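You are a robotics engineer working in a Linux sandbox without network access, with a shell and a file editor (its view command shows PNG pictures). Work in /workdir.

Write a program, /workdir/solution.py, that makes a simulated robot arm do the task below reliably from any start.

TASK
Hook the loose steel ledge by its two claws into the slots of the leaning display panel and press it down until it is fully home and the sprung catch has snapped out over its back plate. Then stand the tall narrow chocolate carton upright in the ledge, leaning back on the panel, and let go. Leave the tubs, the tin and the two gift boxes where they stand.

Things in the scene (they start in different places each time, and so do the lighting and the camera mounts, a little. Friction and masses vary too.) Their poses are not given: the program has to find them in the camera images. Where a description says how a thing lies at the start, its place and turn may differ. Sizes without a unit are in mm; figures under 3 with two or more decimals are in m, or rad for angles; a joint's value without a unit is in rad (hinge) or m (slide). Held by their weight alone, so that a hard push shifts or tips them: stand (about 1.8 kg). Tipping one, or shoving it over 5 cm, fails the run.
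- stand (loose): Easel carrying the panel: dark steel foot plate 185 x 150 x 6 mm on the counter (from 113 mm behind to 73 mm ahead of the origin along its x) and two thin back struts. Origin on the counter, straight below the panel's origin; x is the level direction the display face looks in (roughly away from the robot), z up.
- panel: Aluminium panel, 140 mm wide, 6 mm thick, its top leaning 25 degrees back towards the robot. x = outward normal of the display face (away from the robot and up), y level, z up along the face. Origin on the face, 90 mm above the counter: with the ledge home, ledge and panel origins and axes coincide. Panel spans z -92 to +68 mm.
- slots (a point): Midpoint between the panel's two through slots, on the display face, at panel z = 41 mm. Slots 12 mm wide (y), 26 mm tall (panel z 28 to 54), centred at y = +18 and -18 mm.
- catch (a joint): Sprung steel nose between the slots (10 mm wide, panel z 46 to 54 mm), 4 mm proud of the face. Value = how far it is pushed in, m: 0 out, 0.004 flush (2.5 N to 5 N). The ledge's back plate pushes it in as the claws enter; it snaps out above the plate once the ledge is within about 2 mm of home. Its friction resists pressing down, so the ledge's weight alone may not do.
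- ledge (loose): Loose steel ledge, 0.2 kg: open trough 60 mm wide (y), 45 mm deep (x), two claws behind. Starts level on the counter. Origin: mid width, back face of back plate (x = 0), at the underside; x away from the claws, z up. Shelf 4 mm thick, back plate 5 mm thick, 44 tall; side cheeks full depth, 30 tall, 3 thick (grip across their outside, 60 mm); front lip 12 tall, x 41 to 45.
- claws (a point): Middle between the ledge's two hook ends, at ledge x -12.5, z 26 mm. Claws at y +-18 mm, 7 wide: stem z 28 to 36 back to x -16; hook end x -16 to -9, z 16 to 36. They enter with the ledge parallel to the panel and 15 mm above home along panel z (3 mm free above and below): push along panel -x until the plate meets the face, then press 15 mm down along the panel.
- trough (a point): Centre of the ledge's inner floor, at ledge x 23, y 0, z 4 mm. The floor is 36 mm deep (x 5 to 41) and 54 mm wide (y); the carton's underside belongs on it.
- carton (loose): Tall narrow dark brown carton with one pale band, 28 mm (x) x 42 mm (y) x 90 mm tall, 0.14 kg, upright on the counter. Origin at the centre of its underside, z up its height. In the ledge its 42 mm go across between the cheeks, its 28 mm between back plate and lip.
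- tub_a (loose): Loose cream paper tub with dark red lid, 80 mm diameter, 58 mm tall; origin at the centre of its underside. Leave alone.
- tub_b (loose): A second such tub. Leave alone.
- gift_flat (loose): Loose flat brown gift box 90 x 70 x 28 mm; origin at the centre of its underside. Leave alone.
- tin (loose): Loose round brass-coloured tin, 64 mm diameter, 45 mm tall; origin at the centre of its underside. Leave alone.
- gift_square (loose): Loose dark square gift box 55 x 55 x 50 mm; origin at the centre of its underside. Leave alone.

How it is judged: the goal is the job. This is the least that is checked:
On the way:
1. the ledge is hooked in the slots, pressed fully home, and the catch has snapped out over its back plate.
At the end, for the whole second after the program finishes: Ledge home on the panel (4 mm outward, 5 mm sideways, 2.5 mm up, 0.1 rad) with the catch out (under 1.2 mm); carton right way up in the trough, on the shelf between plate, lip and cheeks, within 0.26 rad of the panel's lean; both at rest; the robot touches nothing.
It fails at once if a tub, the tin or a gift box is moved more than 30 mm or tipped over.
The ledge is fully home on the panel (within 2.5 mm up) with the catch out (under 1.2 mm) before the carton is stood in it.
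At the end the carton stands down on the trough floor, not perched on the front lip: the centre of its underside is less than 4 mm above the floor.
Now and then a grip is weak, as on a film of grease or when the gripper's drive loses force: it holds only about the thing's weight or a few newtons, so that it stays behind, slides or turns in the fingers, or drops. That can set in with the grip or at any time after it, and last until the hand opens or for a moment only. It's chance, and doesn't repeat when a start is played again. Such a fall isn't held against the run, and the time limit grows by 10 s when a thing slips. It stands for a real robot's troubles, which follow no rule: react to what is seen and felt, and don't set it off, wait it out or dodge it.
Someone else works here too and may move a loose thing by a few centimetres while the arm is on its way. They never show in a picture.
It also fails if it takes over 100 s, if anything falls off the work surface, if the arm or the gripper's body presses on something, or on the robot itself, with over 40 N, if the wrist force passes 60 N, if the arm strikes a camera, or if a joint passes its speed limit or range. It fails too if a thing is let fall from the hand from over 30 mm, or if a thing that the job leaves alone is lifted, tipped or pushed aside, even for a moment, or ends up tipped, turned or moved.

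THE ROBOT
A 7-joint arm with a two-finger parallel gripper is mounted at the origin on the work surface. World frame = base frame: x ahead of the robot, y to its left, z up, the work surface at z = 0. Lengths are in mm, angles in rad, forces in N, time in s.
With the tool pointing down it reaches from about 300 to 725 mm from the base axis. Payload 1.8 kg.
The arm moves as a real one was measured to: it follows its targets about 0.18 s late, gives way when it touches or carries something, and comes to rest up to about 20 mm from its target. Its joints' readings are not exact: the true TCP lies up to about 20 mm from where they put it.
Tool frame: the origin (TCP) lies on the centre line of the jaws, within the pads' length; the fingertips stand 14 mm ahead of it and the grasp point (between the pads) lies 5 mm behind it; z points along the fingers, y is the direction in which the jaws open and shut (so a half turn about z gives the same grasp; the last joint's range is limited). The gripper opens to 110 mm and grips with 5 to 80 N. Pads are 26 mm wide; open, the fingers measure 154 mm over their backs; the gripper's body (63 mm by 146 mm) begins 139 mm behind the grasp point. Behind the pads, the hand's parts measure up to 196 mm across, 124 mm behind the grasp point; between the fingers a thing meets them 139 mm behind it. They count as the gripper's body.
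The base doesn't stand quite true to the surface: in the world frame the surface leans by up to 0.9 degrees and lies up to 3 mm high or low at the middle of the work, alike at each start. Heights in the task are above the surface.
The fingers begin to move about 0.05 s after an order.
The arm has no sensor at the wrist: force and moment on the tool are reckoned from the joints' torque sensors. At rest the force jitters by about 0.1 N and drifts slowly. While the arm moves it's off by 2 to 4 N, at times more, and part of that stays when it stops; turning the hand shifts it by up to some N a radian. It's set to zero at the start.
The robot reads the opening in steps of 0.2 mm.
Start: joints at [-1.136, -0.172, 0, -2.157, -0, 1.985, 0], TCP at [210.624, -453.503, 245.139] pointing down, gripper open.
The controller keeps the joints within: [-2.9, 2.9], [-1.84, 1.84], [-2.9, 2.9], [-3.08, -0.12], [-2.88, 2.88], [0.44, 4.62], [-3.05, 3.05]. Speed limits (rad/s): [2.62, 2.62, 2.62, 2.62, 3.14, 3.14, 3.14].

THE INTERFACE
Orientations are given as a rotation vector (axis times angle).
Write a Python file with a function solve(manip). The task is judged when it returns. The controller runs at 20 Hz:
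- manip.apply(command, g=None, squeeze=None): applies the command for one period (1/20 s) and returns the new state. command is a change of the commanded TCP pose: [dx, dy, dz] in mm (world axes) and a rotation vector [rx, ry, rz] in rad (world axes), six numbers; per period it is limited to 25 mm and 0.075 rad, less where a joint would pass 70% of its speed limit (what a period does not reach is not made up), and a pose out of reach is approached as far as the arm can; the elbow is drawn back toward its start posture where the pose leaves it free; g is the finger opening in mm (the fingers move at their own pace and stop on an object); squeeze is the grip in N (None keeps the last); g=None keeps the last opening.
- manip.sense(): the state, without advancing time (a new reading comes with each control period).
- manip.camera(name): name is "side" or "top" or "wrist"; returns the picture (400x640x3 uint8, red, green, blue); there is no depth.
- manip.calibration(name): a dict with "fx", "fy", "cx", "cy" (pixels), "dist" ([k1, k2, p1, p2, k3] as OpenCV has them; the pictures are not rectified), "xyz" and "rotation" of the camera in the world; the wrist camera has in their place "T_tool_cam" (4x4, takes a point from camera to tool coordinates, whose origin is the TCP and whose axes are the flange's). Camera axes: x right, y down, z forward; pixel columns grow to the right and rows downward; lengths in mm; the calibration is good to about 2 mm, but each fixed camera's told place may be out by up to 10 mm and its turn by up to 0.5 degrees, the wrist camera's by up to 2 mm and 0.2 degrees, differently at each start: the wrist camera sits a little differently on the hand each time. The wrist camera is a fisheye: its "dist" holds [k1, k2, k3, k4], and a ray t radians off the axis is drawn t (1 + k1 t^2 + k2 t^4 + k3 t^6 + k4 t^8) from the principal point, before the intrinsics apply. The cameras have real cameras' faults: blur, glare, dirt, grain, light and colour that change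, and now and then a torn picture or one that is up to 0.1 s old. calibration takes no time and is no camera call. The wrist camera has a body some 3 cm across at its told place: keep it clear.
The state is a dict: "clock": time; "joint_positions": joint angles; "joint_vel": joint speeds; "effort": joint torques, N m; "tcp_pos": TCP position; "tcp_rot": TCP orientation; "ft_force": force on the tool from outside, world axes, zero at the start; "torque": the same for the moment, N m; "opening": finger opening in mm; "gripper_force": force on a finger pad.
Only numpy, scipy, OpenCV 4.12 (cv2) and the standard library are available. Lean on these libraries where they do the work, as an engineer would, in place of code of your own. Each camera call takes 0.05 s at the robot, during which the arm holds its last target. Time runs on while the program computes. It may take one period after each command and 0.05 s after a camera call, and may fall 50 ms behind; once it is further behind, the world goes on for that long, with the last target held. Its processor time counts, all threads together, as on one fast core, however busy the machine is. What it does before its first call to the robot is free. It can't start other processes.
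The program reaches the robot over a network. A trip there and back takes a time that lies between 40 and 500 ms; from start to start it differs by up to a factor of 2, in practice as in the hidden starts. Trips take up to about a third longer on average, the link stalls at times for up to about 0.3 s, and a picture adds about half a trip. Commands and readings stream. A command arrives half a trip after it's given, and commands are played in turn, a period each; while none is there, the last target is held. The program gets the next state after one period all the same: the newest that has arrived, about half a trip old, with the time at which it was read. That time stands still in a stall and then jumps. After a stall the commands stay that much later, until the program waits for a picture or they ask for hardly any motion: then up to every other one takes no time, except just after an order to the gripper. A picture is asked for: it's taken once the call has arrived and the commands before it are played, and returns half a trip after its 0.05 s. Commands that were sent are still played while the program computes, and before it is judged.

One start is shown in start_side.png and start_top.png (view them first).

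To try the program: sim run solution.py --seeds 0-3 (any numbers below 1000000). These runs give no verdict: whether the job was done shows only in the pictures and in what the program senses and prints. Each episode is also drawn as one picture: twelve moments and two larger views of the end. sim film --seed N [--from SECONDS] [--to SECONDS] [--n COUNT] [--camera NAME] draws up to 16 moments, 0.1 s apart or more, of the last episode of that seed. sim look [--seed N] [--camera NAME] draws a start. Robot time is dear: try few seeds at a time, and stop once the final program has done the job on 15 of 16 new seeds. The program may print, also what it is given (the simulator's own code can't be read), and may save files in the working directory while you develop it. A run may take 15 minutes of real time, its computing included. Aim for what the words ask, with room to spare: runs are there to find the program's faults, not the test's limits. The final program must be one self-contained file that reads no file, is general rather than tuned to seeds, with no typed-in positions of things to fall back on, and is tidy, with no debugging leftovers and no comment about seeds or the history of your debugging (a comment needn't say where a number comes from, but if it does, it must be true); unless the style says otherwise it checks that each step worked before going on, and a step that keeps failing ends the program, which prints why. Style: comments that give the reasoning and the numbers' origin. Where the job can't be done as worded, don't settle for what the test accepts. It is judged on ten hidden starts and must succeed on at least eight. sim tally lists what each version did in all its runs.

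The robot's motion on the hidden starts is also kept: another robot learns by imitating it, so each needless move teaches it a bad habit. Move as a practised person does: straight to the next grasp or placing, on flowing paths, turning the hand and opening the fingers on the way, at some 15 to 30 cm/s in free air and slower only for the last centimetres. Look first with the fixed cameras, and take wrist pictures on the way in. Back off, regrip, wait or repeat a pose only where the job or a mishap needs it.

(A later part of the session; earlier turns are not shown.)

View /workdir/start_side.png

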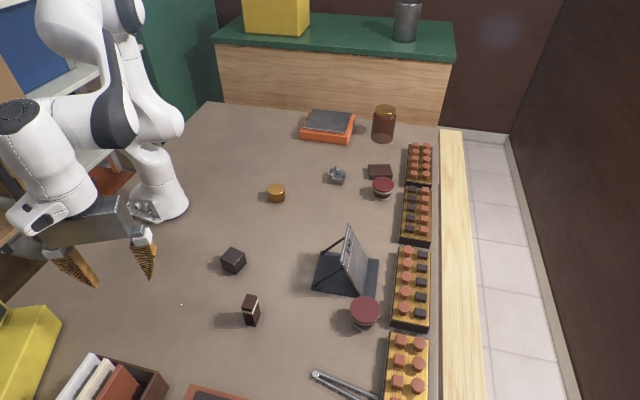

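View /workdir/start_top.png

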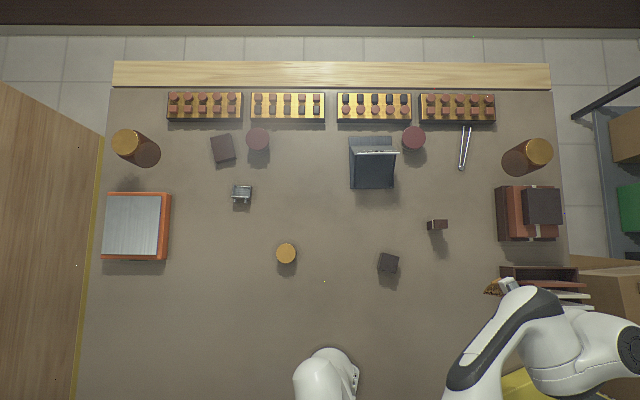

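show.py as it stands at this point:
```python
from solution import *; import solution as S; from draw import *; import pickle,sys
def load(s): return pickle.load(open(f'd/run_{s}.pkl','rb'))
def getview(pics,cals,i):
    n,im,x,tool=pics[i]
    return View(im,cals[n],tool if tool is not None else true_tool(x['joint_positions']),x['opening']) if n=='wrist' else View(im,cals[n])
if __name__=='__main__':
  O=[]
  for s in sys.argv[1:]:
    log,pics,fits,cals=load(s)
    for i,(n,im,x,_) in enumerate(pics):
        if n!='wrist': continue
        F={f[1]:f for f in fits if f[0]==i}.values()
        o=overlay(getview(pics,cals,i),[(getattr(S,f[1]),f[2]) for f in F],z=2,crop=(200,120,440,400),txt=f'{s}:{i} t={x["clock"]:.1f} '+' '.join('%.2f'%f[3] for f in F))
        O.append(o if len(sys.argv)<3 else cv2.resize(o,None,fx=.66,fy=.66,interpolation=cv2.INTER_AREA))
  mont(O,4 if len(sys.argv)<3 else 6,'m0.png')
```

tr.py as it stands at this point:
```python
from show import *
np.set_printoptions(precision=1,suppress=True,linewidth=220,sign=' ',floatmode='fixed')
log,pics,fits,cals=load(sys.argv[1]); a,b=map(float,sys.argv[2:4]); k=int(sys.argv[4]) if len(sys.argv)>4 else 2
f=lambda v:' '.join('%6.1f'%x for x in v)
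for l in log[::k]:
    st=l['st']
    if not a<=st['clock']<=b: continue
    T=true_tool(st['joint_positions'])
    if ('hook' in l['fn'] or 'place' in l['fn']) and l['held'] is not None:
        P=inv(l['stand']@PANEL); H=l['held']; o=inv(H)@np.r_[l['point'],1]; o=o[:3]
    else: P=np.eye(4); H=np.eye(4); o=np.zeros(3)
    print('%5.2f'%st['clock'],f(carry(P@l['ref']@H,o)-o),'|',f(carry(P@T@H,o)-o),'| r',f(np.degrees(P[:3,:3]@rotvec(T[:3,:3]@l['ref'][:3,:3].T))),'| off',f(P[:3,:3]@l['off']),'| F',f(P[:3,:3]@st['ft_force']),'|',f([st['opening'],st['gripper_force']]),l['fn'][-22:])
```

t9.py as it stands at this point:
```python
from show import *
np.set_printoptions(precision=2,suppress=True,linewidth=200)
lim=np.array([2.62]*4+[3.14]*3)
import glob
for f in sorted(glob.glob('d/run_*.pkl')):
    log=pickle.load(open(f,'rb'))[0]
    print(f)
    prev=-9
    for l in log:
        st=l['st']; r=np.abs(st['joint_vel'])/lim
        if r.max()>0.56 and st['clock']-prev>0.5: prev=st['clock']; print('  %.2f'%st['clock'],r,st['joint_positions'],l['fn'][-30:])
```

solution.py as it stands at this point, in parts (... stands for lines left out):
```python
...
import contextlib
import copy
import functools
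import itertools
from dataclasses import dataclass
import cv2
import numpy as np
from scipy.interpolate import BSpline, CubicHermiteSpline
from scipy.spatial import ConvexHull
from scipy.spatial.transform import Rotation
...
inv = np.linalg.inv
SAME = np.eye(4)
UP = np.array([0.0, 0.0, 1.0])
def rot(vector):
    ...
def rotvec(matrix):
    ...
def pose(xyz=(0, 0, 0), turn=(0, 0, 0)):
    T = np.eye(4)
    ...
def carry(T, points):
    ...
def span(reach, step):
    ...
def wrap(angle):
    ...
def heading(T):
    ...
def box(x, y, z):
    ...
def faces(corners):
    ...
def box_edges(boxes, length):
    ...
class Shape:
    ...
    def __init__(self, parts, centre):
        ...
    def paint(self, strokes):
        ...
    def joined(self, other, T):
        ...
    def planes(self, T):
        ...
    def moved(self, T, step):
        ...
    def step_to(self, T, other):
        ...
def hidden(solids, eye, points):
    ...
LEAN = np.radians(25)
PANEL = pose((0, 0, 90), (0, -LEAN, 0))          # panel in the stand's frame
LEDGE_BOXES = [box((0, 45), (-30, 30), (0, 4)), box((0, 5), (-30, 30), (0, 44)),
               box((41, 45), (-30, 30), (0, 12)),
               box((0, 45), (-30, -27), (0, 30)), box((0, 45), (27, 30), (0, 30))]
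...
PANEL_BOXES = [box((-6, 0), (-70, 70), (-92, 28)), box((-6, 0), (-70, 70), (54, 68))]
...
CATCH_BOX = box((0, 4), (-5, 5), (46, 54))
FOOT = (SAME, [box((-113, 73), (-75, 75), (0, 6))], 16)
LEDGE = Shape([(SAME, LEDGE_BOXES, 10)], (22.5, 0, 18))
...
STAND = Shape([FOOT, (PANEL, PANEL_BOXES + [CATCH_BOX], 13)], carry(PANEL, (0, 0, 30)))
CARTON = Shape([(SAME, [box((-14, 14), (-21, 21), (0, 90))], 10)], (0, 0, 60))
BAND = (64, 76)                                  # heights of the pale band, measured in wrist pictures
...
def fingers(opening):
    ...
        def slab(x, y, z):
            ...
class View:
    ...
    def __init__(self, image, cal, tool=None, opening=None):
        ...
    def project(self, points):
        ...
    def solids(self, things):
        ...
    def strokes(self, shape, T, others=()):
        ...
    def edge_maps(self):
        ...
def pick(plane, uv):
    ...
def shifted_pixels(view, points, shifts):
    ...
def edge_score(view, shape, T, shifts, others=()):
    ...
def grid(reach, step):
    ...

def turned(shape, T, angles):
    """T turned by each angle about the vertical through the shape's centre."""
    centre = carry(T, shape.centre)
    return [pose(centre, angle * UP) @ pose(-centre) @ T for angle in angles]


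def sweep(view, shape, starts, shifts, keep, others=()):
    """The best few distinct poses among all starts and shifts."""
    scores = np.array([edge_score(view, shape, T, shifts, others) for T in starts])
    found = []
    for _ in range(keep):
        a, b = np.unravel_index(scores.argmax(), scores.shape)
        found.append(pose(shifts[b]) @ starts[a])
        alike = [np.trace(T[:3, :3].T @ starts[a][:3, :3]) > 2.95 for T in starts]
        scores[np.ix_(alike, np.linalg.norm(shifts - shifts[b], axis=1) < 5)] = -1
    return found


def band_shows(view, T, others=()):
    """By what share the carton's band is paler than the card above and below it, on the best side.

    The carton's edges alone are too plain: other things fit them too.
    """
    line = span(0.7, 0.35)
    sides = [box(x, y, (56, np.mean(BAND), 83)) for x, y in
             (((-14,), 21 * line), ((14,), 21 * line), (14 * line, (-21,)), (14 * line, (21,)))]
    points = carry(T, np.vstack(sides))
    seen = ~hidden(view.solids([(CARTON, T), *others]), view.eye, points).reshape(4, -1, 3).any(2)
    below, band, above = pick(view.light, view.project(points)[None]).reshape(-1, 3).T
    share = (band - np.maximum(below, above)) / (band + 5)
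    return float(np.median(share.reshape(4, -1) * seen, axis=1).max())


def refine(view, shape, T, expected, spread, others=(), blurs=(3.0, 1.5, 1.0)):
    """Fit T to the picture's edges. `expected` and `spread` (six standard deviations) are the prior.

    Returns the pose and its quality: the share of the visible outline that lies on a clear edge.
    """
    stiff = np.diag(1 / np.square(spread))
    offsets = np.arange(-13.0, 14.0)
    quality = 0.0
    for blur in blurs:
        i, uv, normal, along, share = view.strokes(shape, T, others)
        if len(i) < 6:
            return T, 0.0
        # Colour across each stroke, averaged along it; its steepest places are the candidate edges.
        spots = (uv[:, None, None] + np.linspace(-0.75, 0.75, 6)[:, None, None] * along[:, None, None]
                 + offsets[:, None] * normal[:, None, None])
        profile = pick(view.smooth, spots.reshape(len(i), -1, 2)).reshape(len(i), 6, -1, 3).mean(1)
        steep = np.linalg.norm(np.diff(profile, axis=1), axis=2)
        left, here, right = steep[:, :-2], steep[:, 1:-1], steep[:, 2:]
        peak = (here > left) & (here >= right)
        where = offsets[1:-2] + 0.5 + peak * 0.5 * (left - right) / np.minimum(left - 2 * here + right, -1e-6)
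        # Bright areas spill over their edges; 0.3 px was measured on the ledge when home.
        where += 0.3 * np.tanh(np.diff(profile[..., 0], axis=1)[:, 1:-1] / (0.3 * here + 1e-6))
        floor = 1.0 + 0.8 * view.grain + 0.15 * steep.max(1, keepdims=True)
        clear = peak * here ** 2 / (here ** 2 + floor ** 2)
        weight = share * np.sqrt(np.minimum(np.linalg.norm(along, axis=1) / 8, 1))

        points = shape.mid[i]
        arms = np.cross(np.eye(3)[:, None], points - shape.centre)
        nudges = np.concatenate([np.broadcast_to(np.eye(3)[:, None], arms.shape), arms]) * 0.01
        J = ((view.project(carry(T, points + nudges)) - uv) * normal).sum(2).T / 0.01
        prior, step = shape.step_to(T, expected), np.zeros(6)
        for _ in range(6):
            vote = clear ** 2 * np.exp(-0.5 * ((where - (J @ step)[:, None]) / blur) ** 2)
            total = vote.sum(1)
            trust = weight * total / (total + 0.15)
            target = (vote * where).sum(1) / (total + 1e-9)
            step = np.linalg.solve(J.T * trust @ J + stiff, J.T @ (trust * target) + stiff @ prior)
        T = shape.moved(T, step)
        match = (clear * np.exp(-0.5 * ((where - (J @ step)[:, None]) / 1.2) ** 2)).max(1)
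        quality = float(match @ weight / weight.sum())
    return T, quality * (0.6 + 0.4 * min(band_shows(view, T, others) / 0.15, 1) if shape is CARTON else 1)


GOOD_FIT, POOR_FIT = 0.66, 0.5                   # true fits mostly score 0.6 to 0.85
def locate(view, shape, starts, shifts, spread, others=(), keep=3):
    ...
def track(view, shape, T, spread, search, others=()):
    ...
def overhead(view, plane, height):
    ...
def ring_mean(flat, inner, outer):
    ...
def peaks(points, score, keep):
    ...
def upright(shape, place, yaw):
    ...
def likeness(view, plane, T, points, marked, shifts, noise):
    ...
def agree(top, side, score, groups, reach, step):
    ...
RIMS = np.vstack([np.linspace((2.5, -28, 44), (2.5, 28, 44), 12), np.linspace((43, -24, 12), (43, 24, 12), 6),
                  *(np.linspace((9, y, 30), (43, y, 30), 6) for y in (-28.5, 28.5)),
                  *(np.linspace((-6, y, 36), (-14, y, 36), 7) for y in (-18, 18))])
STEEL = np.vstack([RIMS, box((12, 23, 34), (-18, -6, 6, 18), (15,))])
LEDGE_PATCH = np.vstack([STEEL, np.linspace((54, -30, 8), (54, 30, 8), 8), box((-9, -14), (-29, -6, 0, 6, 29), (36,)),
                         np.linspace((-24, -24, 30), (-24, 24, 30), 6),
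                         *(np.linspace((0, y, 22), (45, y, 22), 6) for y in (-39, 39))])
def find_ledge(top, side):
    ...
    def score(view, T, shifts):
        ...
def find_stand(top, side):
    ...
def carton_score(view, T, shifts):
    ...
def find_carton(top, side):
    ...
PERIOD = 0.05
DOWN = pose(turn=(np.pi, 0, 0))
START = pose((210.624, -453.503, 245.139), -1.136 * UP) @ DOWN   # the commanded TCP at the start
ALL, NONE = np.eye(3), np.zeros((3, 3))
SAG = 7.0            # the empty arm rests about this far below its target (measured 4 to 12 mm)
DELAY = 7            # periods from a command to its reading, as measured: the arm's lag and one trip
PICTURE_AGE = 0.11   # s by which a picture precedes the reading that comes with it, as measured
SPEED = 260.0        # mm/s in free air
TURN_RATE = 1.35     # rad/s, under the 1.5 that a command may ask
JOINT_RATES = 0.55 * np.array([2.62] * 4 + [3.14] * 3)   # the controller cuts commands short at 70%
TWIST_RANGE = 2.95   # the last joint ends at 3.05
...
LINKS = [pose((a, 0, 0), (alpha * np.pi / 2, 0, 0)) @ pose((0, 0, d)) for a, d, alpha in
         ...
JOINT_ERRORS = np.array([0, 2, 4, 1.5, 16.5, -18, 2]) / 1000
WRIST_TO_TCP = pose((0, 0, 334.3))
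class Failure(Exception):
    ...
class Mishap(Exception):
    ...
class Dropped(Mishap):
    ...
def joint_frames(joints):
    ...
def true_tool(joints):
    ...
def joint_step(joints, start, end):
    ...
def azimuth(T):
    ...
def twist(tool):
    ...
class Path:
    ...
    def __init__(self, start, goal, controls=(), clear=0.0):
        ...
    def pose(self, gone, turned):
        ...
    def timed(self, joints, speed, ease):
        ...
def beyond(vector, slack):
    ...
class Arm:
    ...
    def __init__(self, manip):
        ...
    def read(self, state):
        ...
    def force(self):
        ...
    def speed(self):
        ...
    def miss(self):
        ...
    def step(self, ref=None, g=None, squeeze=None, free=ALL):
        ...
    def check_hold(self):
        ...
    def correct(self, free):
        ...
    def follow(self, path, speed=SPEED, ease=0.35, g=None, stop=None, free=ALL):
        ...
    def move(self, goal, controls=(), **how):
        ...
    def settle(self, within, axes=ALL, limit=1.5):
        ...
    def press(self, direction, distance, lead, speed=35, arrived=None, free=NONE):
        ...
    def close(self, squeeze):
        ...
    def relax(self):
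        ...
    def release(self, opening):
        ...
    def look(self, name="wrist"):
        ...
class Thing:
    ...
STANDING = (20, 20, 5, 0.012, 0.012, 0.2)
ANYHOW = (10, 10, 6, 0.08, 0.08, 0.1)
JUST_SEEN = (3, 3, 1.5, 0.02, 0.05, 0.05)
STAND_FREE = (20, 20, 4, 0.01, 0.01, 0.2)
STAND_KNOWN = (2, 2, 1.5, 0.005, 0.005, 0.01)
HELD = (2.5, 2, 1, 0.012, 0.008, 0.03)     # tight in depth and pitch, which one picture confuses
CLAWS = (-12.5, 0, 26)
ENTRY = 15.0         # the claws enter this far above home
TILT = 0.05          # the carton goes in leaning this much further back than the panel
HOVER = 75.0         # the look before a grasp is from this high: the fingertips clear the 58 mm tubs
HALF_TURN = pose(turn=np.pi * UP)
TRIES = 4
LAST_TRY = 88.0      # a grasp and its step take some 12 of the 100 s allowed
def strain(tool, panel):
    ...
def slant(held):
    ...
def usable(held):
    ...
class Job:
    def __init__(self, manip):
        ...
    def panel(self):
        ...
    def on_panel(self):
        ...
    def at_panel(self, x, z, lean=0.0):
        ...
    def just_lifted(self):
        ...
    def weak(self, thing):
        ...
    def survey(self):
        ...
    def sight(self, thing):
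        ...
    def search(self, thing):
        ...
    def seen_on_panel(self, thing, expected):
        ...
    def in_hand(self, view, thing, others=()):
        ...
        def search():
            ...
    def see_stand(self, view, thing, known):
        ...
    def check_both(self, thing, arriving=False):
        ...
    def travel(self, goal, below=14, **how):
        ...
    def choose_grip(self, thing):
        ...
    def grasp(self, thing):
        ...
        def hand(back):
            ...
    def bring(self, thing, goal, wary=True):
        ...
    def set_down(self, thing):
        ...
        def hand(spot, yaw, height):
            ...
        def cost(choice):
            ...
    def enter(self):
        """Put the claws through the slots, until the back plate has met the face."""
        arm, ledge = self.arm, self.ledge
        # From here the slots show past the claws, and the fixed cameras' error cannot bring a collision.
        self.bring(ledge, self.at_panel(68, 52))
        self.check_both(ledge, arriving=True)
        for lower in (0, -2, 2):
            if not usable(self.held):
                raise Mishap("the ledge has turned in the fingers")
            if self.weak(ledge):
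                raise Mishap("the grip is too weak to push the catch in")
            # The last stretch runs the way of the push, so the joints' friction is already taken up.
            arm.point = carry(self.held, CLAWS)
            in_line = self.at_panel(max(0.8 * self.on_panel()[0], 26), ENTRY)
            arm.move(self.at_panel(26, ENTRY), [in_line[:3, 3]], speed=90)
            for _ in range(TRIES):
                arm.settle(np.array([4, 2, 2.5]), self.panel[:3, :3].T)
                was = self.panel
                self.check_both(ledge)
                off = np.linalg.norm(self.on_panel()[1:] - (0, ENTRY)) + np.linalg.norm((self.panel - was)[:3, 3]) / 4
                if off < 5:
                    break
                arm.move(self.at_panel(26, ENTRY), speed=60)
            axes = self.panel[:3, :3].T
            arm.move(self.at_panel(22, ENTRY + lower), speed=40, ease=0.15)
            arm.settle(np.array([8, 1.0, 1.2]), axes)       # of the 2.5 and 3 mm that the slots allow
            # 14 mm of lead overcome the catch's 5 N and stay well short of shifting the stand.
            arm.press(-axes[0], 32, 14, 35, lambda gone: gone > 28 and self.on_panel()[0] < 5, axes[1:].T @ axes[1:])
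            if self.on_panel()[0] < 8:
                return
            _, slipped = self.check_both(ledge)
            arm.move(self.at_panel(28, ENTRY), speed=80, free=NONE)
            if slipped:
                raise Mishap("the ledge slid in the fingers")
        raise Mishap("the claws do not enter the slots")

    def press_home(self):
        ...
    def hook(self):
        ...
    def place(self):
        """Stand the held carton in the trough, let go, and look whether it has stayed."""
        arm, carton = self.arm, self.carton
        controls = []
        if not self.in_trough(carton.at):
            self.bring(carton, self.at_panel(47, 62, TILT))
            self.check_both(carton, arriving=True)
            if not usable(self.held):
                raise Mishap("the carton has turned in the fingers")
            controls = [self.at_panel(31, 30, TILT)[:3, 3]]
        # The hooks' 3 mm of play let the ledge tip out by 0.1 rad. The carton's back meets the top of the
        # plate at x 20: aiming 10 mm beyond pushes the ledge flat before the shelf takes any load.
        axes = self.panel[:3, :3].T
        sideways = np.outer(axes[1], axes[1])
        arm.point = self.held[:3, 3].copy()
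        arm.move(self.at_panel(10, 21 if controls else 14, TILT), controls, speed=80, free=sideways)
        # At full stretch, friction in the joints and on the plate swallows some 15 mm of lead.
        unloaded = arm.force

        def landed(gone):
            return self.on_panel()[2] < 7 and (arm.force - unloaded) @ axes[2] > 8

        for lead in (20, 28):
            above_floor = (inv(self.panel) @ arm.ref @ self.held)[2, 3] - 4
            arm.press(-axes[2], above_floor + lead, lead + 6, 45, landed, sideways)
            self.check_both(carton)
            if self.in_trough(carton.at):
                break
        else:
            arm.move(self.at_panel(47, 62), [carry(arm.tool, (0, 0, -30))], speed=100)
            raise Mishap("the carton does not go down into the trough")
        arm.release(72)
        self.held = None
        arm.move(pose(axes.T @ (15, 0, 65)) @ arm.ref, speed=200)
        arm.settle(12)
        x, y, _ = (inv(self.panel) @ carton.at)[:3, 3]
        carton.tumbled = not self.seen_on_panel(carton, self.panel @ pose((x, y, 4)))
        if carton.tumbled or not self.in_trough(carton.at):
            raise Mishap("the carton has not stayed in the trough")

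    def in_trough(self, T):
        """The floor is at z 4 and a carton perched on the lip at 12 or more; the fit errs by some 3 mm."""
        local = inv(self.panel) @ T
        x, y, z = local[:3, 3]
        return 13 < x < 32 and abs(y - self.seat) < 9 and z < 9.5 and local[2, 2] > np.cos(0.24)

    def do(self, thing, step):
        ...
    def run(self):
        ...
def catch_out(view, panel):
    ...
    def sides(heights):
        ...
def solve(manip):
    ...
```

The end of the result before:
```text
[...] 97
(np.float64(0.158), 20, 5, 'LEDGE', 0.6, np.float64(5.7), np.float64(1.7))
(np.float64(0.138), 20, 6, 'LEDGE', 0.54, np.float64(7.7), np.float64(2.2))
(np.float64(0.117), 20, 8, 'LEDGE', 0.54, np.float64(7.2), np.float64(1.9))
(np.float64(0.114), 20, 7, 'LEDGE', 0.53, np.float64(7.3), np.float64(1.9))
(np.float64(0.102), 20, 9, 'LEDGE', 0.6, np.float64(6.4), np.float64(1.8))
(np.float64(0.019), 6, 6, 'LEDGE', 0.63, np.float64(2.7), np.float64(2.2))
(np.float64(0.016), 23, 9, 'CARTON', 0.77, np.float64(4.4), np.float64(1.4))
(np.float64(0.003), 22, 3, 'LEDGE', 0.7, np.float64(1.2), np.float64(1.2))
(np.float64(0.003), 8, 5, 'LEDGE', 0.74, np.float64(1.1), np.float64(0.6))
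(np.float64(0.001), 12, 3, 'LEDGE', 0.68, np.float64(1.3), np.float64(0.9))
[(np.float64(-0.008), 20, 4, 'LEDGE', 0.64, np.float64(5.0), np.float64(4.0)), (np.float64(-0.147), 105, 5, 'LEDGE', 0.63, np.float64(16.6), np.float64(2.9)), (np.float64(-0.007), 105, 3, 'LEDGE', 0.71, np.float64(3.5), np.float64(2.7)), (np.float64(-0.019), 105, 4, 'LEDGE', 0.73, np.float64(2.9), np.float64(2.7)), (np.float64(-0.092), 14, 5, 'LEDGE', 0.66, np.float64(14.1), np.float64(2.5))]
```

```bash
cd /workdir && cat > t19.py <<'E'
from show import *
log,pics,fits,cals=load(15); O=[]
st=[f for f in fits if f[0]==8 and f[1]=='STAND'][0][2]; disp=STAND.joined(LEDGE,PANEL@pose((0,-1.7,0)))
for i in 7,8,9:
    v=getview(pics,cals,i); F=[f for f in fits if f[0]==i and f[1]=='CARTON'][-1]
    print(i,F[3],band_shows(v,F[2],[(disp,st)]))
    O.append(overlay(v,[(CARTON,F[2])],z=3,crop=(230,150,410,330),txt='%.2f'%F[3]))
E0=st@PANEL@pose((22,1.4,4))
for e in E0,E0@pose(turn=(0,-.06,0)):
  for b in (2.,1.),(5.,2.5,1.):
    F,q=refine(v,CARTON,e,e,JUST_SEEN,[(disp,st)],b); print(q,band_shows(v,F,[(disp,st)]),(inv(st@PANEL)@F)[:3,3],np.degrees(rotvec(inv(st@PANEL)@F)))
    if len(O)<6: O.append(overlay(v,[(CARTON,F)],z=3,crop=(230,150,410,330),txt='%.2f'%q))
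mont(O,3,'m0.png')
E
python t19.py; python tr.py 15 25.5 29 3
```

View /workdir/m0.png

```text
7 0.7039911569692024 0.5875946879386902
8 0.44471690877674847 0.6367611289024353
9 0.5033197807418693 0.0
0.2884295015375638 0.0 [8.34743501 1.70997098 5.10557171] [0.04945193 9.10782815 0.10441292]
0.3298966724317363 0.0 [13.5849428   1.84747671  4.44311338] [0.12114498 3.1826102  0.06874164]
0.6173516349373936 0.6324118971824646 [23.20125907  2.11030908  4.2290533 ] [ 0.3021403  -5.59826983 -0.21648205]
0.32261360245556986 0.0 [14.0098715   2.08419315  4.0879978 ] [0.27003151 2.79654503 0.03173419]
25.63   31.0   -2.1   36.2 |   43.6   -0.7   55.5 | r   -0.7    1.3    0.4 | off    1.2    2.8   -1.9 | F   -3.4   -1.1    3.1 |   40.2   30.0 place/move/follow
25.78   22.8   -1.9   28.7 |   38.4   -0.2   46.7 | r   -0.7    1.3    0.4 | off    1.2    2.4   -1.8 | F   -1.5   -1.4    2.1 |   40.2   30.0 place/move/follow
25.93   14.9   -1.8   23.4 |   30.5   -1.8   36.7 | r   -0.7    1.4    0.4 | off    1.2    2.1   -1.8 | F   -0.9    0.7    2.9 |   40.2   30.0 place/move/follow
26.07   10.7   -1.7   21.3 |   22.7   -2.9   28.9 | r   -0.7    1.4    0.4 | off    1.2    2.0   -1.8 | F   -1.2   -1.1    1.0 |   40.2   30.0 place/move/follow
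26.23   10.0   -1.7   21.0 |   20.5   -2.0   25.8 | r   -0.4    1.0    0.5 | off    1.2    2.2   -1.8 | F   -1.8    0.6    2.8 |   40.2   30.0 place/move/follow
26.38   10.0   -1.7   16.5 |   18.5   -1.5   24.5 | r   -0.3    0.8    0.5 | off    1.2    2.2   -1.8 | F    0.2   -1.2    2.4 |   40.2   30.0 place/press
26.52   10.0   -1.7    9.8 |   16.6   -1.5   23.7 | r   -0.3    0.8    0.5 | off    1.2    2.4   -1.8 | F   -0.5   -0.9    1.1 |   41.5    9.5 place/press
26.68   10.0   -1.7    3.0 |   13.3   -1.9   21.5 | r   -0.5    0.9    0.6 | off    1.2    2.5   -1.8 | F    0.5    0.1    1.4 |   41.5    9.1 place/press
26.83   10.0   -1.7   -3.7 |   13.0   -1.3   17.3 | r   -0.5    0.7    0.7 | off    1.2    2.6   -1.8 | F   -0.8    0.9    1.6 |   41.5    9.1 place/press
26.98   10.0   -1.7  -10.5 |   13.1    0.5   11.9 | r   -0.3    0.5    0.7 | off    1.2    2.4   -1.8 | F    1.0   -0.6    3.4 |   40.0   30.0 place/press
27.13   10.0   -1.7  -16.0 |   14.9    1.3    6.1 | r   -0.1    0.2    0.7 | off    1.1    1.7   -1.8 | F   -2.1   -2.4   13.1 |   40.0   31.4 place/press
27.68   14.4   -0.9  -11.0 |   23.4    1.3    4.4 | r   -0.1   -0.8    0.5 | off    1.2    1.1   -1.8 | F   -6.3    1.3   20.1 |   40.0   30.1 ease/relax/move/follow
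27.82   23.4    1.4    4.4 |   23.4    1.3    4.4 | r   -0.1   -0.8    0.5 | off    1.2    1.1   -1.8 | F   -6.4    1.3   20.1 |   40.0   30.1 ease/relax/move/follow
27.98   23.4    1.4    4.4 |   23.6    1.6    4.6 | r   -0.1   -0.8    0.6 | off    1.2    1.1   -1.8 | F   -6.3   -0.9   16.2 |   40.0   30.1 place/release
28.13   23.4    1.4    4.4 |   24.3    1.9    5.8 | r    0.1   -0.7    0.2 | off    1.2    1.1   -1.8 | F   -2.2    0.0    2.2 |   57.0    0.0 place/release
28.28  528.7   66.7  174.2 |  531.2   66.1  174.9 | r    0.0   -0.8    0.0 | off    1.8    0.6   -1.1 | F   -4.2   -1.0   -0.3 |   71.3    0.0 place/move/follow
28.43  525.1   67.6  190.7 |  531.6   66.2  175.0 | r    0.2   -0.8   -0.0 | off    0.9    0.9   -1.6 | F   -3.5   -0.3    1.6 |   71.9    0.0 place/move/follow
28.57  519.6   69.0  216.7 |  530.9   67.0  173.8 | r    0.2   -0.6    0.0 | off    0.2    0.9   -1.8 | F   -3.6   -0.9    1.3 |   71.9    0.0 place/move/follow
28.73  516.0   69.8  233.2 |  528.9   69.1  176.4 | r    0.5   -0.0   -0.1 | off   -0.0    0.7   -1.7 | F   -2.2    0.5   -0.8 |   71.9    0.0 place/move/follow
28.88  515.4   70.0  236.3 |  526.4   71.4  193.3 | r    0.5    0.5   -0.1 | off   -0.1    0.4   -1.6 | F   -3.3    0.5   -0.9 |   71.9    0.0 place/move/follow
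```

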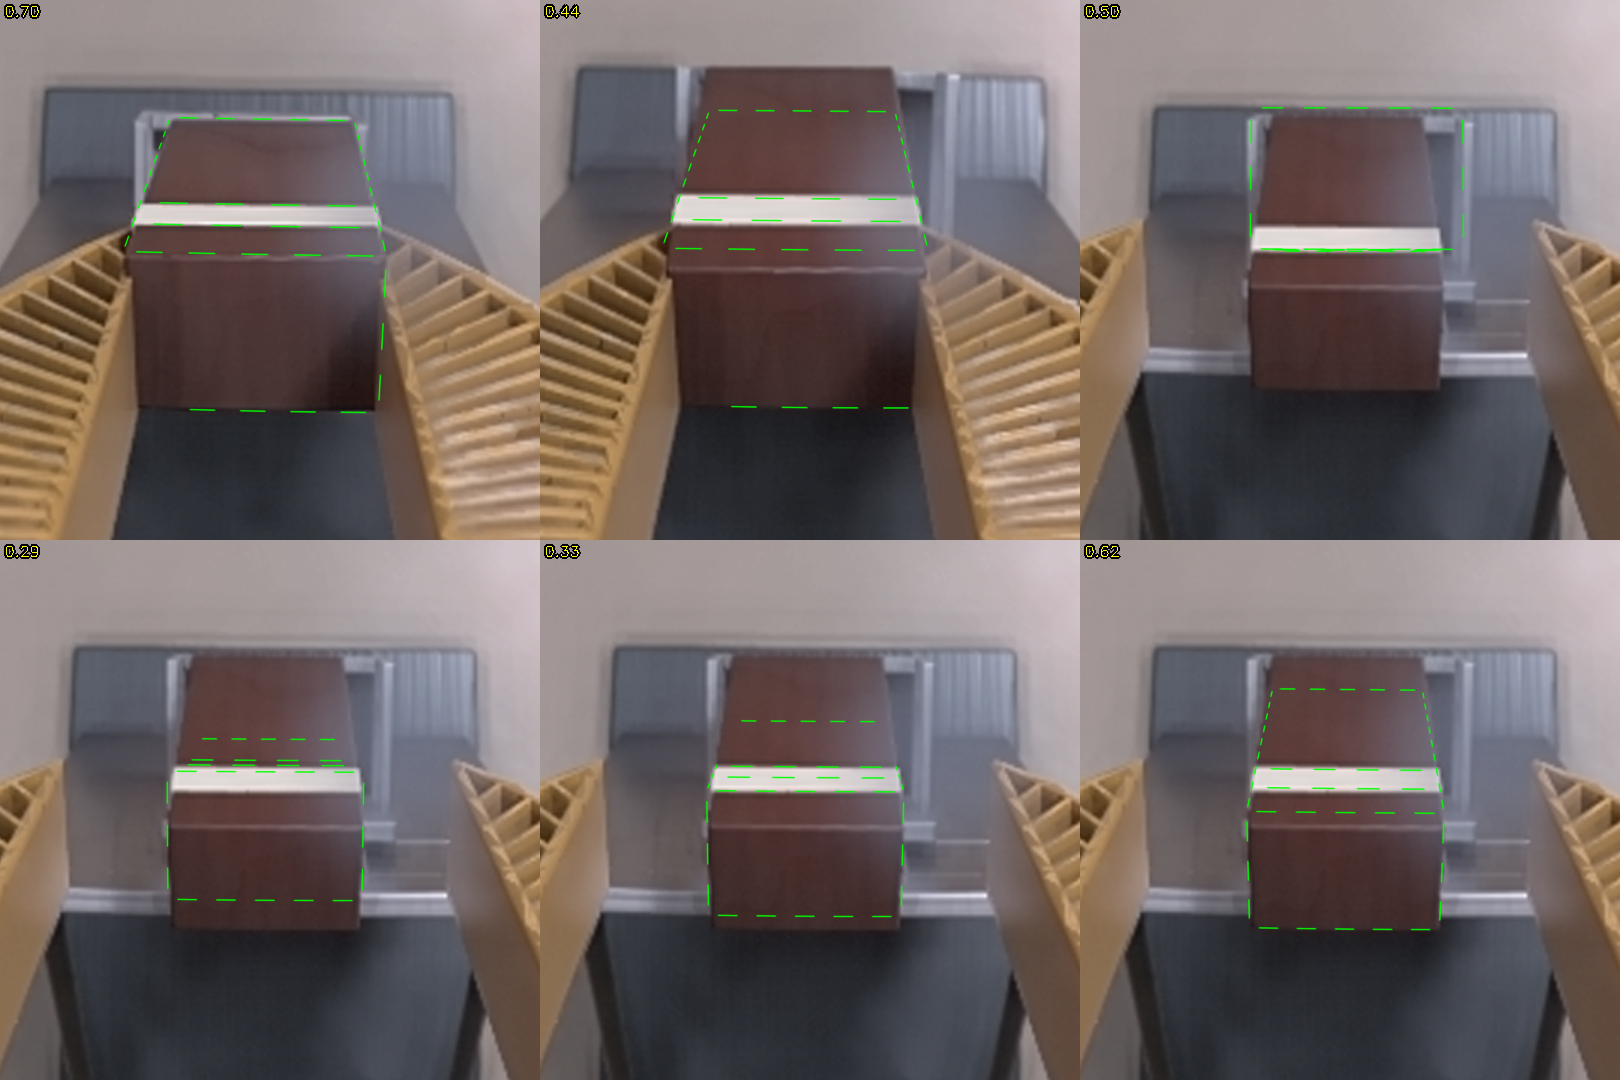

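```bash
cd /workdir && rm -f inject.json; cp d/run_15.pkl d/perch.pkl; cat > t20.py <<'E'
from show import *
np.set_printoptions(precision=2,suppress=True,linewidth=200)
log,pics,fits,cals=pickle.load(open('d/perch.pkl','rb')); O=[]
st=[f for f in fits if f[0]==8 and f[1]=='STAND'][0][2]; disp=STAND.joined(LEDGE,PANEL@pose((0,-1.7,0))); P=st@PANEL; oth=[(disp,st)]
g=[l['held'] for l in log if 'place' in l['fn']][0]
for i in 8,9:
    v=getview(pics,cals,i); R=[]
    for x in 28,31,34:
        for z in 10,14,18:
            for a in -.15,-.22,-.3:
                e=P@pose((x,2,z),(0,a,0)); R.append(refine(v,CARTON,e,e,(4,2,4,.015,.05,.04),oth))
    F,q=max(R,key=lambda r:r[1]); print(q,(inv(P)@F)[:3,3],rotvec(inv(P)@F),'edge',edge_score(v,CARTON,F,np.zeros((1,3)),oth),'band',band_shows(v,F,oth))
    O.append(overlay(v,[(CARTON,F)],z=3,crop=(230,150,410,330),txt='%.2f'%q))
    if i==8:
        print('slide',carry(inv(v.tool)@F,(0,0,68))-carry(g,(0,0,68)),rotvec(inv(g)@inv(v.tool)@F))
        starts=[v.tool@pose(turn=(0,a,0))@g for a in span(1.2,.08)]; shifts=box(span(10,2),span(2,2),range(-15,11,5))@v.tool[:3,:3].T
    else:
        starts=[P@pose((22,1.4,4),(0,a,0)) for a in span(.3,.05)]; shifts=box(span(10,2),span(10,2),(0,5,10,15))@P[:3,:3].T
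    for T in sweep(v,CARTON,starts,shifts,10,oth):
        F,q=refine(v,CARTON,T,T,(4,2,4,.015,.05,.04),oth)
        print('   ',(inv(P)@T)[:3,3],rotvec(inv(P)@T)[1].round(2),edge_score(v,CARTON,T,np.zeros((1,3)),oth),round(band_shows(v,T,oth),2),'->',round(q,2))
mont(O,3,'m0.png')
E
python t20.py
```

View /workdir/m0.png

```text
0.7893383452953759 [32.73  2.53  4.02] [ 0.01 -0.23  0.02] edge [0.91] band 0.6312106251716614
slide [ 2.48 -1.02  2.82] [ 0.   -0.16  0.  ]
    [ 2.45 -1.22 10.57] 0.17 [0.96] 0.0 -> 0.4
    [ 4.11  2.79 15.69] 0.17 [0.92] 0.0 -> 0.41
    [ 5.9   0.8  20.77] 0.17 [0.84] 0.0 -> 0.42
    [ 0.71 -1.23  5.48] 0.17 [0.82] 0.0 -> 0.46
    [-14.15   0.3   25.03] 0.41 [0.84] 0.0 -> 0.48
    [0.86 2.8  0.51] 0.17 [0.84] 0.0 -> 0.41
    [-15.89   0.29  19.93] 0.41 [0.86] 0.0 -> 0.48
    [-17.69   2.27  14.85] 0.41 [0.91] 0.0 -> 0.47
    [-0.89  2.79 -4.59] 0.17 [0.82] 0.0 -> 0.3
    [32.47  3.55  2.07] -0.23 [0.9] 0.64 -> 0.8
0.772163775785635 [36.14  2.41  5.31] [ 0.01 -0.27 -0.  ] edge [0.84] band 0.6270329356193542
    [24.  -0.6 19. ] 0.3 [0.93] 0.0 -> 0.51
    [22.  -2.6  9. ] 0.3 [0.9] 0.0 -> 0.43
    [22.  -0.6 14. ] 0.3 [0.87] 0.0 -> 0.46
    [20.  -2.6  4. ] 0.3 [0.87] 0.0 -> 0.4
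    [28.  -2.6 14. ] 0.25 [0.86] 0.0 -> 0.48
    [16.   1.4 14. ] 0.05 [0.72] 0.04 -> 0.27
    [14.   1.4  4. ] 0.05 [0.82] 0.0 -> 0.32
    [14.   1.4  9. ] 0.05 [0.72] 0.19 -> 0.3
    [30.  -0.6  9. ] 0.2 [0.86] 0.0 -> 0.42
    [18.   1.4 19. ] 0.05 [0.72] 0.0 -> 0.31
```

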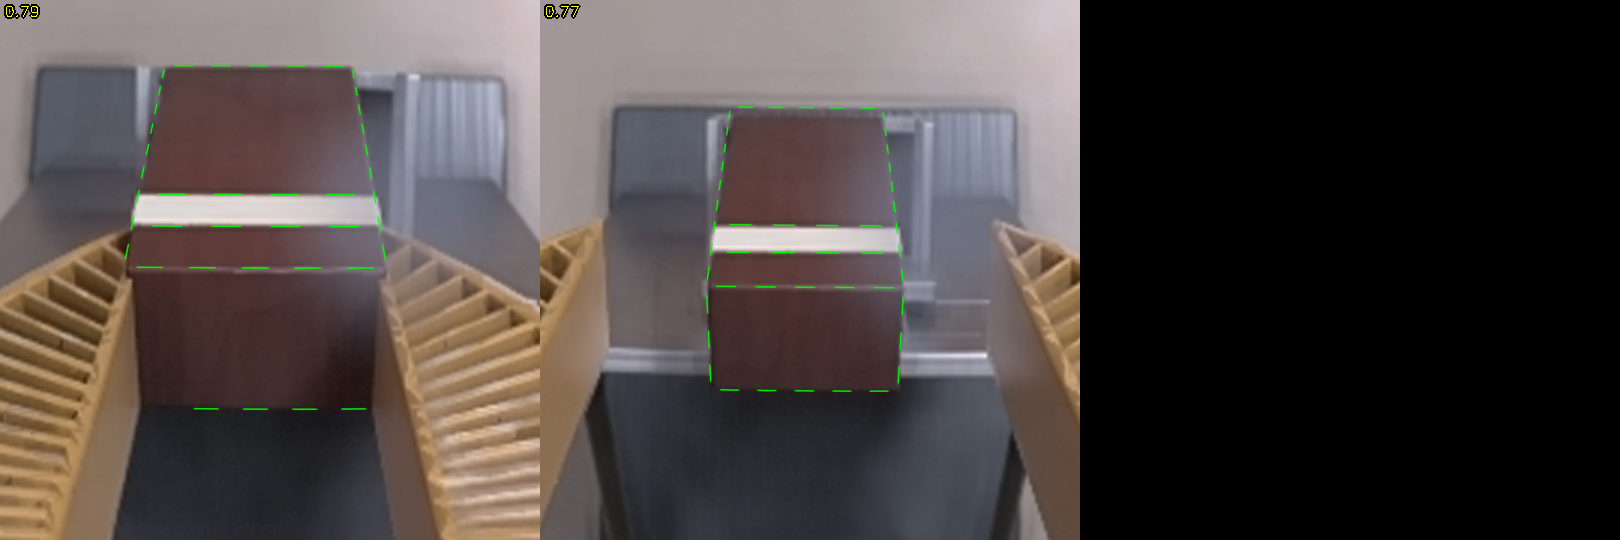

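```bash
cd /workdir && cat > ed9.py <<'E'
def rep(a,b):
    global s
    assert s.count(a)==1,(s.count(a),a); s=s.replace(a,b)
s=open('p_vis.py').read()
a=s.index('def band_shows('); b=s.index('def refine(')
s=s[:a]+s[b:]
rep('def sweep(','''def colouring(view, shape, T, shifts, others):
    """A factor on a pose's score, for each shift. The carton's edges alone are too plain, as other things
    fit them too: on some side its band must also be 15% paler than the card above and below."""
    if shape is not CARTON:
        return np.ones(len(shifts))
    line = span(0.6, 0.6)
    sides = [box(x, y, (56, np.mean(BAND), 83)) for x, y in
             (((-14,), 21 * line), ((14,), 21 * line), (14 * line, (-21,)), (14 * line, (21,)))]
    points = carry(T, np.vstack(sides))
    seen = ~hidden(view.solids([(shape, T), *others]), view.eye, points).reshape(4, -1, 3).any(2)
    below, band, above = pick(view.light, shifted_pixels(view, points, shifts)).reshape(len(shifts), 4, -1, 3).T
    paler = np.median((band - np.maximum(below, above)) / (band + 5) * seen.T[..., None], axis=0).max(0)
    return 0.6 + 0.4 * np.clip(paler / 0.15, 0, 1)


def sweep(''')
rep('''    scores = np.array([edge_score(view, shape, T, shifts, others) for T in starts])
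''','''    scores = np.array([edge_score(view, shape, T, shifts, others) * colouring(view, shape, T, shifts, others)
                       for T in starts])
''')
rep("quality * (0.6 + 0.4 * min(band_shows(view, T, others) / 0.15, 1) if shape is CARTON else 1)","quality * colouring(view, shape, T, np.zeros((1, 3)), others)[0]")
open('p_vis.py','w').write(s)
s=open('p_job.py').read()
a=s.index("            controls = [self.at_panel(31, 30"); b=s.index('        carton.tumbled = not self.seen_on_panel')
s=s[:a]+'''            # The carton's centre has room from x 20 (the plate) to 27 (the lip), and the arm tends to stop short.
            arm.point = self.held[:3, 3].copy()
            arm.move(self.at_panel(20, 21, TILT), [self.at_panel(31, 34, TILT)[:3, 3]], speed=80, free=sideways)
        arm.point, unloaded = self.held[:3, 3].copy(), arm.force

        def landed(gone):
            return self.on_panel()[2] < 7 and (arm.force - unloaded) @ axes[2] > 6

        # At full stretch, friction in the joints swallows some 13 mm of lead.
        for lead in (18, 26):
            above_floor = (inv(self.panel) @ arm.ref @ self.held)[2, 3] - 4
            arm.press(axes.T @ (-0.1, 0, -0.995), above_floor + lead, lead + 6, 45, landed, sideways)
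            # The hooks' 3 mm of play let the ledge tip out by 0.1 rad. Leaning the carton back pushes it flat,
            # and only now is the lip there to keep the carton's foot in, should the grip be weak.
            arm.move(self.at_panel(9, 1, TILT), speed=60, ease=0.15, free=NONE)
            _, slipped = self.check_both(carton)
            # A carton that has turned in the fingers but stands in the ledge is best taken afresh there.
            if self.in_trough(carton.at) or (slipped and self.on_panel()[2] < 16):
                break
        else:
            arm.move(self.at_panel(47, 62), [carry(arm.tool, (0, 0, -30))], speed=100)
            raise Mishap("the carton does not go down into the trough")
        arm.release(72)
        self.held = None
        arm.move(pose(axes.T @ (15, 0, 65)) @ arm.ref, speed=200)
        arm.settle(12)
        on_floor = pose((4 - (inv(self.panel) @ carton.at)[2, 3]) * axes[2]) @ carton.at
'''+s[b:]
rep("self.seen_on_panel(carton, self.panel @ pose((x, y, 4)))","self.seen_on_panel(carton, on_floor)")
rep('''        controls = []
        if not self.in_trough''','''        axes = self.panel[:3, :3].T
        sideways = np.outer(axes[1], axes[1])
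        if not self.in_trough''')
rep('''        """The floor is at z 4 and a carton perched on the lip at 12 or more; the fit errs by some 3 mm."""''',
'''        """Whether a carton at T stands on the floor (z 4, x up to 27); the fit errs by some 3 mm.

        Perched on the lip it is higher and further out, and once let go it leans back by over 0.2 rad.
        """''')
rep("13 < x < 32 and abs(y - self.seat) < 9 and z < 9.5 and local[2, 2] > np.cos(0.24)","13 < x < 30 and abs(y - self.seat) < 9 and z < 9.5 and local[2, 2] > np.cos(0.19)")
rep('''            raise Mishap("the carton has not stayed in the trough")''','''            raise Mishap("the carton does not stand on the trough's floor")''')
open('p_job.py','w').write(s)
E
python ed9.py; cat p_vis.py p_fix.py p_arm.py p_job.py > solution.py; cat > t21.py <<'E'
from show import *
import glob,time
np.set_printoptions(precision=2,suppress=True,linewidth=200)
log,pics,fits,cals=pickle.load(open('d/perch.pkl','rb'))
st=[f for f in fits if f[0]==8 and f[1]=='STAND'][0][2]; disp=STAND.joined(LEDGE,PANEL@pose((0,-1.7,0))); P=st@PANEL; oth=[(disp,st)]
class A: pass
def job(v,st):
    j=Job.__new__(Job); j.arm=A(); j.arm.look=lambda:v; j.stand=st; j.display=disp; j.seat=0; j.carton=Thing('c',CARTON,(0,0,68),{},0,0,(),(19,0,4)); return j
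j=job(None,st); j.gripped=[l['held'] for l in log if 'place' in l['fn']][0]
print(j.in_hand(getview(pics,cals,8),j.carton,oth),(inv(P)@j.carton.at)[:3,3],slant(j.held),j.in_trough(j.carton.at)); at=j.carton.at
for i in 9,10,12,13,16:
  for e in at,P@pose((19,0,4)):
    j=job(getview(pics,cals,i),st); t=time.process_time(); r=j.seen_on_panel(j.carton,e); print(i,r,r and ((inv(P)@j.carton.at)[:3,3],rotvec(inv(P)@j.carton.at),j.in_trough(j.carton.at)),time.process_time()-t)
# regression: first sight of the standing carton, and last look
for f in sorted(glob.glob('d/run_*.pkl')):
    log,pics,fits,cals=pickle.load(open(f,'rb')); F=[x for x in fits if x[1]=='CARTON']
    if not F: continue
    i,_,T,q=F[0]; v=getview(pics,cals,i); e=pose((12,-9,0))@T; t=time.process_time()
    G,r=locate(v,CARTON,turned(CARTON,e,span(.4,.1)+.13),grid(55,2.5),STANDING); t=time.process_time()-t
    i,_,T2,q2=F[-1]; st=log[-1]['stand']; P=st@PANEL; j=job(getview(pics,cals,i),st); ok=j.seen_on_panel(j.carton,P@pose((22,(inv(P)@T2)[1,3],4),(0,-.06,0)))
    print(f,(G-T)[:3,3],'%.2f %.2f %.2fs'%(q,r,t),ok and ((inv(P)@j.carton.at)[:3,3],rotvec(inv(P)@j.carton.at)[1].round(2),j.in_trough(j.carton.at)))
E
python t21.py
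```

```text
True [32.46  2.75  2.  ] -0.1848083827062837 False
9 True (array([35.92,  2.72,  3.4 ]), array([ 0.01, -0.28, -0.  ]), np.False_) 0.01481389700000002
9 False False 0.2525531409999999
10 True (array([35.84,  2.5 ,  3.13]), array([ 0.01, -0.28, -0.01]), np.False_) 0.014363450999999916
10 False False 0.26951309300000004
12 True (array([36.85,  3.67,  3.31]), array([ 0.01, -0.28, -0.  ]), np.False_) 0.01419629900000019
12 False False 0.26947752400000025
13 True (array([32.82,  2.27,  2.62]), array([ 0.01, -0.25, -0.  ]), np.False_) 0.014501243000000219
13 True (array([33.  ,  2.19,  3.85]), array([ 0.01, -0.24, -0.  ]), np.False_) 0.09837258699999962
16 True (array([32.88,  2.1 ,  2.45]), array([ 0.01, -0.25, -0.  ]), np.False_) 0.01399842100000015
16 False False 0.2730540859999997
d/run_10.pkl [ 0.25  0.04 -0.27] 0.86 0.87 0.08s (array([20.16, -2.51,  3.53]), np.float64(0.0), np.True_)
d/run_105.pkl [0.22 0.02 0.18] 0.85 0.85 0.08s (array([20.25,  0.92,  3.64]), np.float64(-0.06), np.True_)
d/run_11.pkl [-0.    0.1  -0.49] 0.84 0.83 0.09s (array([20.19, -3.86,  3.1 ]), np.float64(0.0), np.True_)
d/run_12.pkl [0.22 0.23 0.18] 0.79 0.80 0.09s (array([26.38, -6.67,  4.41]), np.float64(-0.08), np.True_)
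d/run_14.pkl [ 0.06 -0.09 -0.35] 0.80 0.80 0.09s (array([21.17, -0.52,  4.2 ]), np.float64(0.06), np.True_)
d/run_15.pkl [ 0.02 -0.   -0.19] 0.79 0.79 0.08s False
d/run_16.pkl [0.29 0.13 0.23] 0.82 0.83 0.09s (array([19.22,  0.13,  4.51]), np.float64(-0.01), np.True_)
d/run_17.pkl [ 0.34 -0.1  -0.59] 0.74 0.75 0.07s (array([18.65,  0.29,  4.19]), np.float64(0.02), np.True_)
d/run_18.pkl [ 0.09  0.04 -0.42] 0.72 0.72 0.07s (array([26.25, -1.06,  4.76]), np.float64(-0.09), np.True_)
d/run_19.pkl [ 0.05  0.08 -0.69] 0.81 0.82 0.07s (array([25.57, -3.59,  4.  ]), np.float64(-0.06), np.True_)
d/run_20.pkl [ 0.03 -0.09 -0.72] 0.84 0.85 0.06s (array([25.56, -0.81,  4.57]), np.float64(-0.12), np.True_)
d/run_21.pkl [ 0.23 -0.07  0.21] 0.80 0.80 0.07s (array([19.11,  0.28,  3.68]), np.float64(-0.02), np.True_)
d/run_22.pkl [ 0.08 -0.13 -0.44] 0.79 0.79 0.07s (array([20.88,  0.62,  3.94]), np.float64(-0.06), np.True_)
d/run_23.pkl [0.37 0.04 0.68] 0.84 0.85 0.07s (array([19.17, -2.65,  3.74]), np.float64(-0.03), np.True_)
d/run_5.pkl [ 0.11 -0.05 -1.01] 0.91 0.90 0.06s False
d/run_6.pkl [ 0.54 -0.12 -0.09] 0.75 0.74 0.08s False
d/run_7.pkl [0.33 0.04 0.95] 0.72 0.74 0.08s (array([24.41,  0.32,  3.84]), np.float64(-0.05), np.True_)
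d/run_8.pkl [-0.   -0.02 -0.73] 0.82 0.83 0.08s (array([25.57, -4.75,  5.18]), np.float64(-0.05), np.True_)
d/run_9.pkl [ 0.04  0.07 -1.11] 0.87 0.88 0.08s (array([19.33, -1.45,  3.9 ]), np.float64(0.02), np.True_)
```

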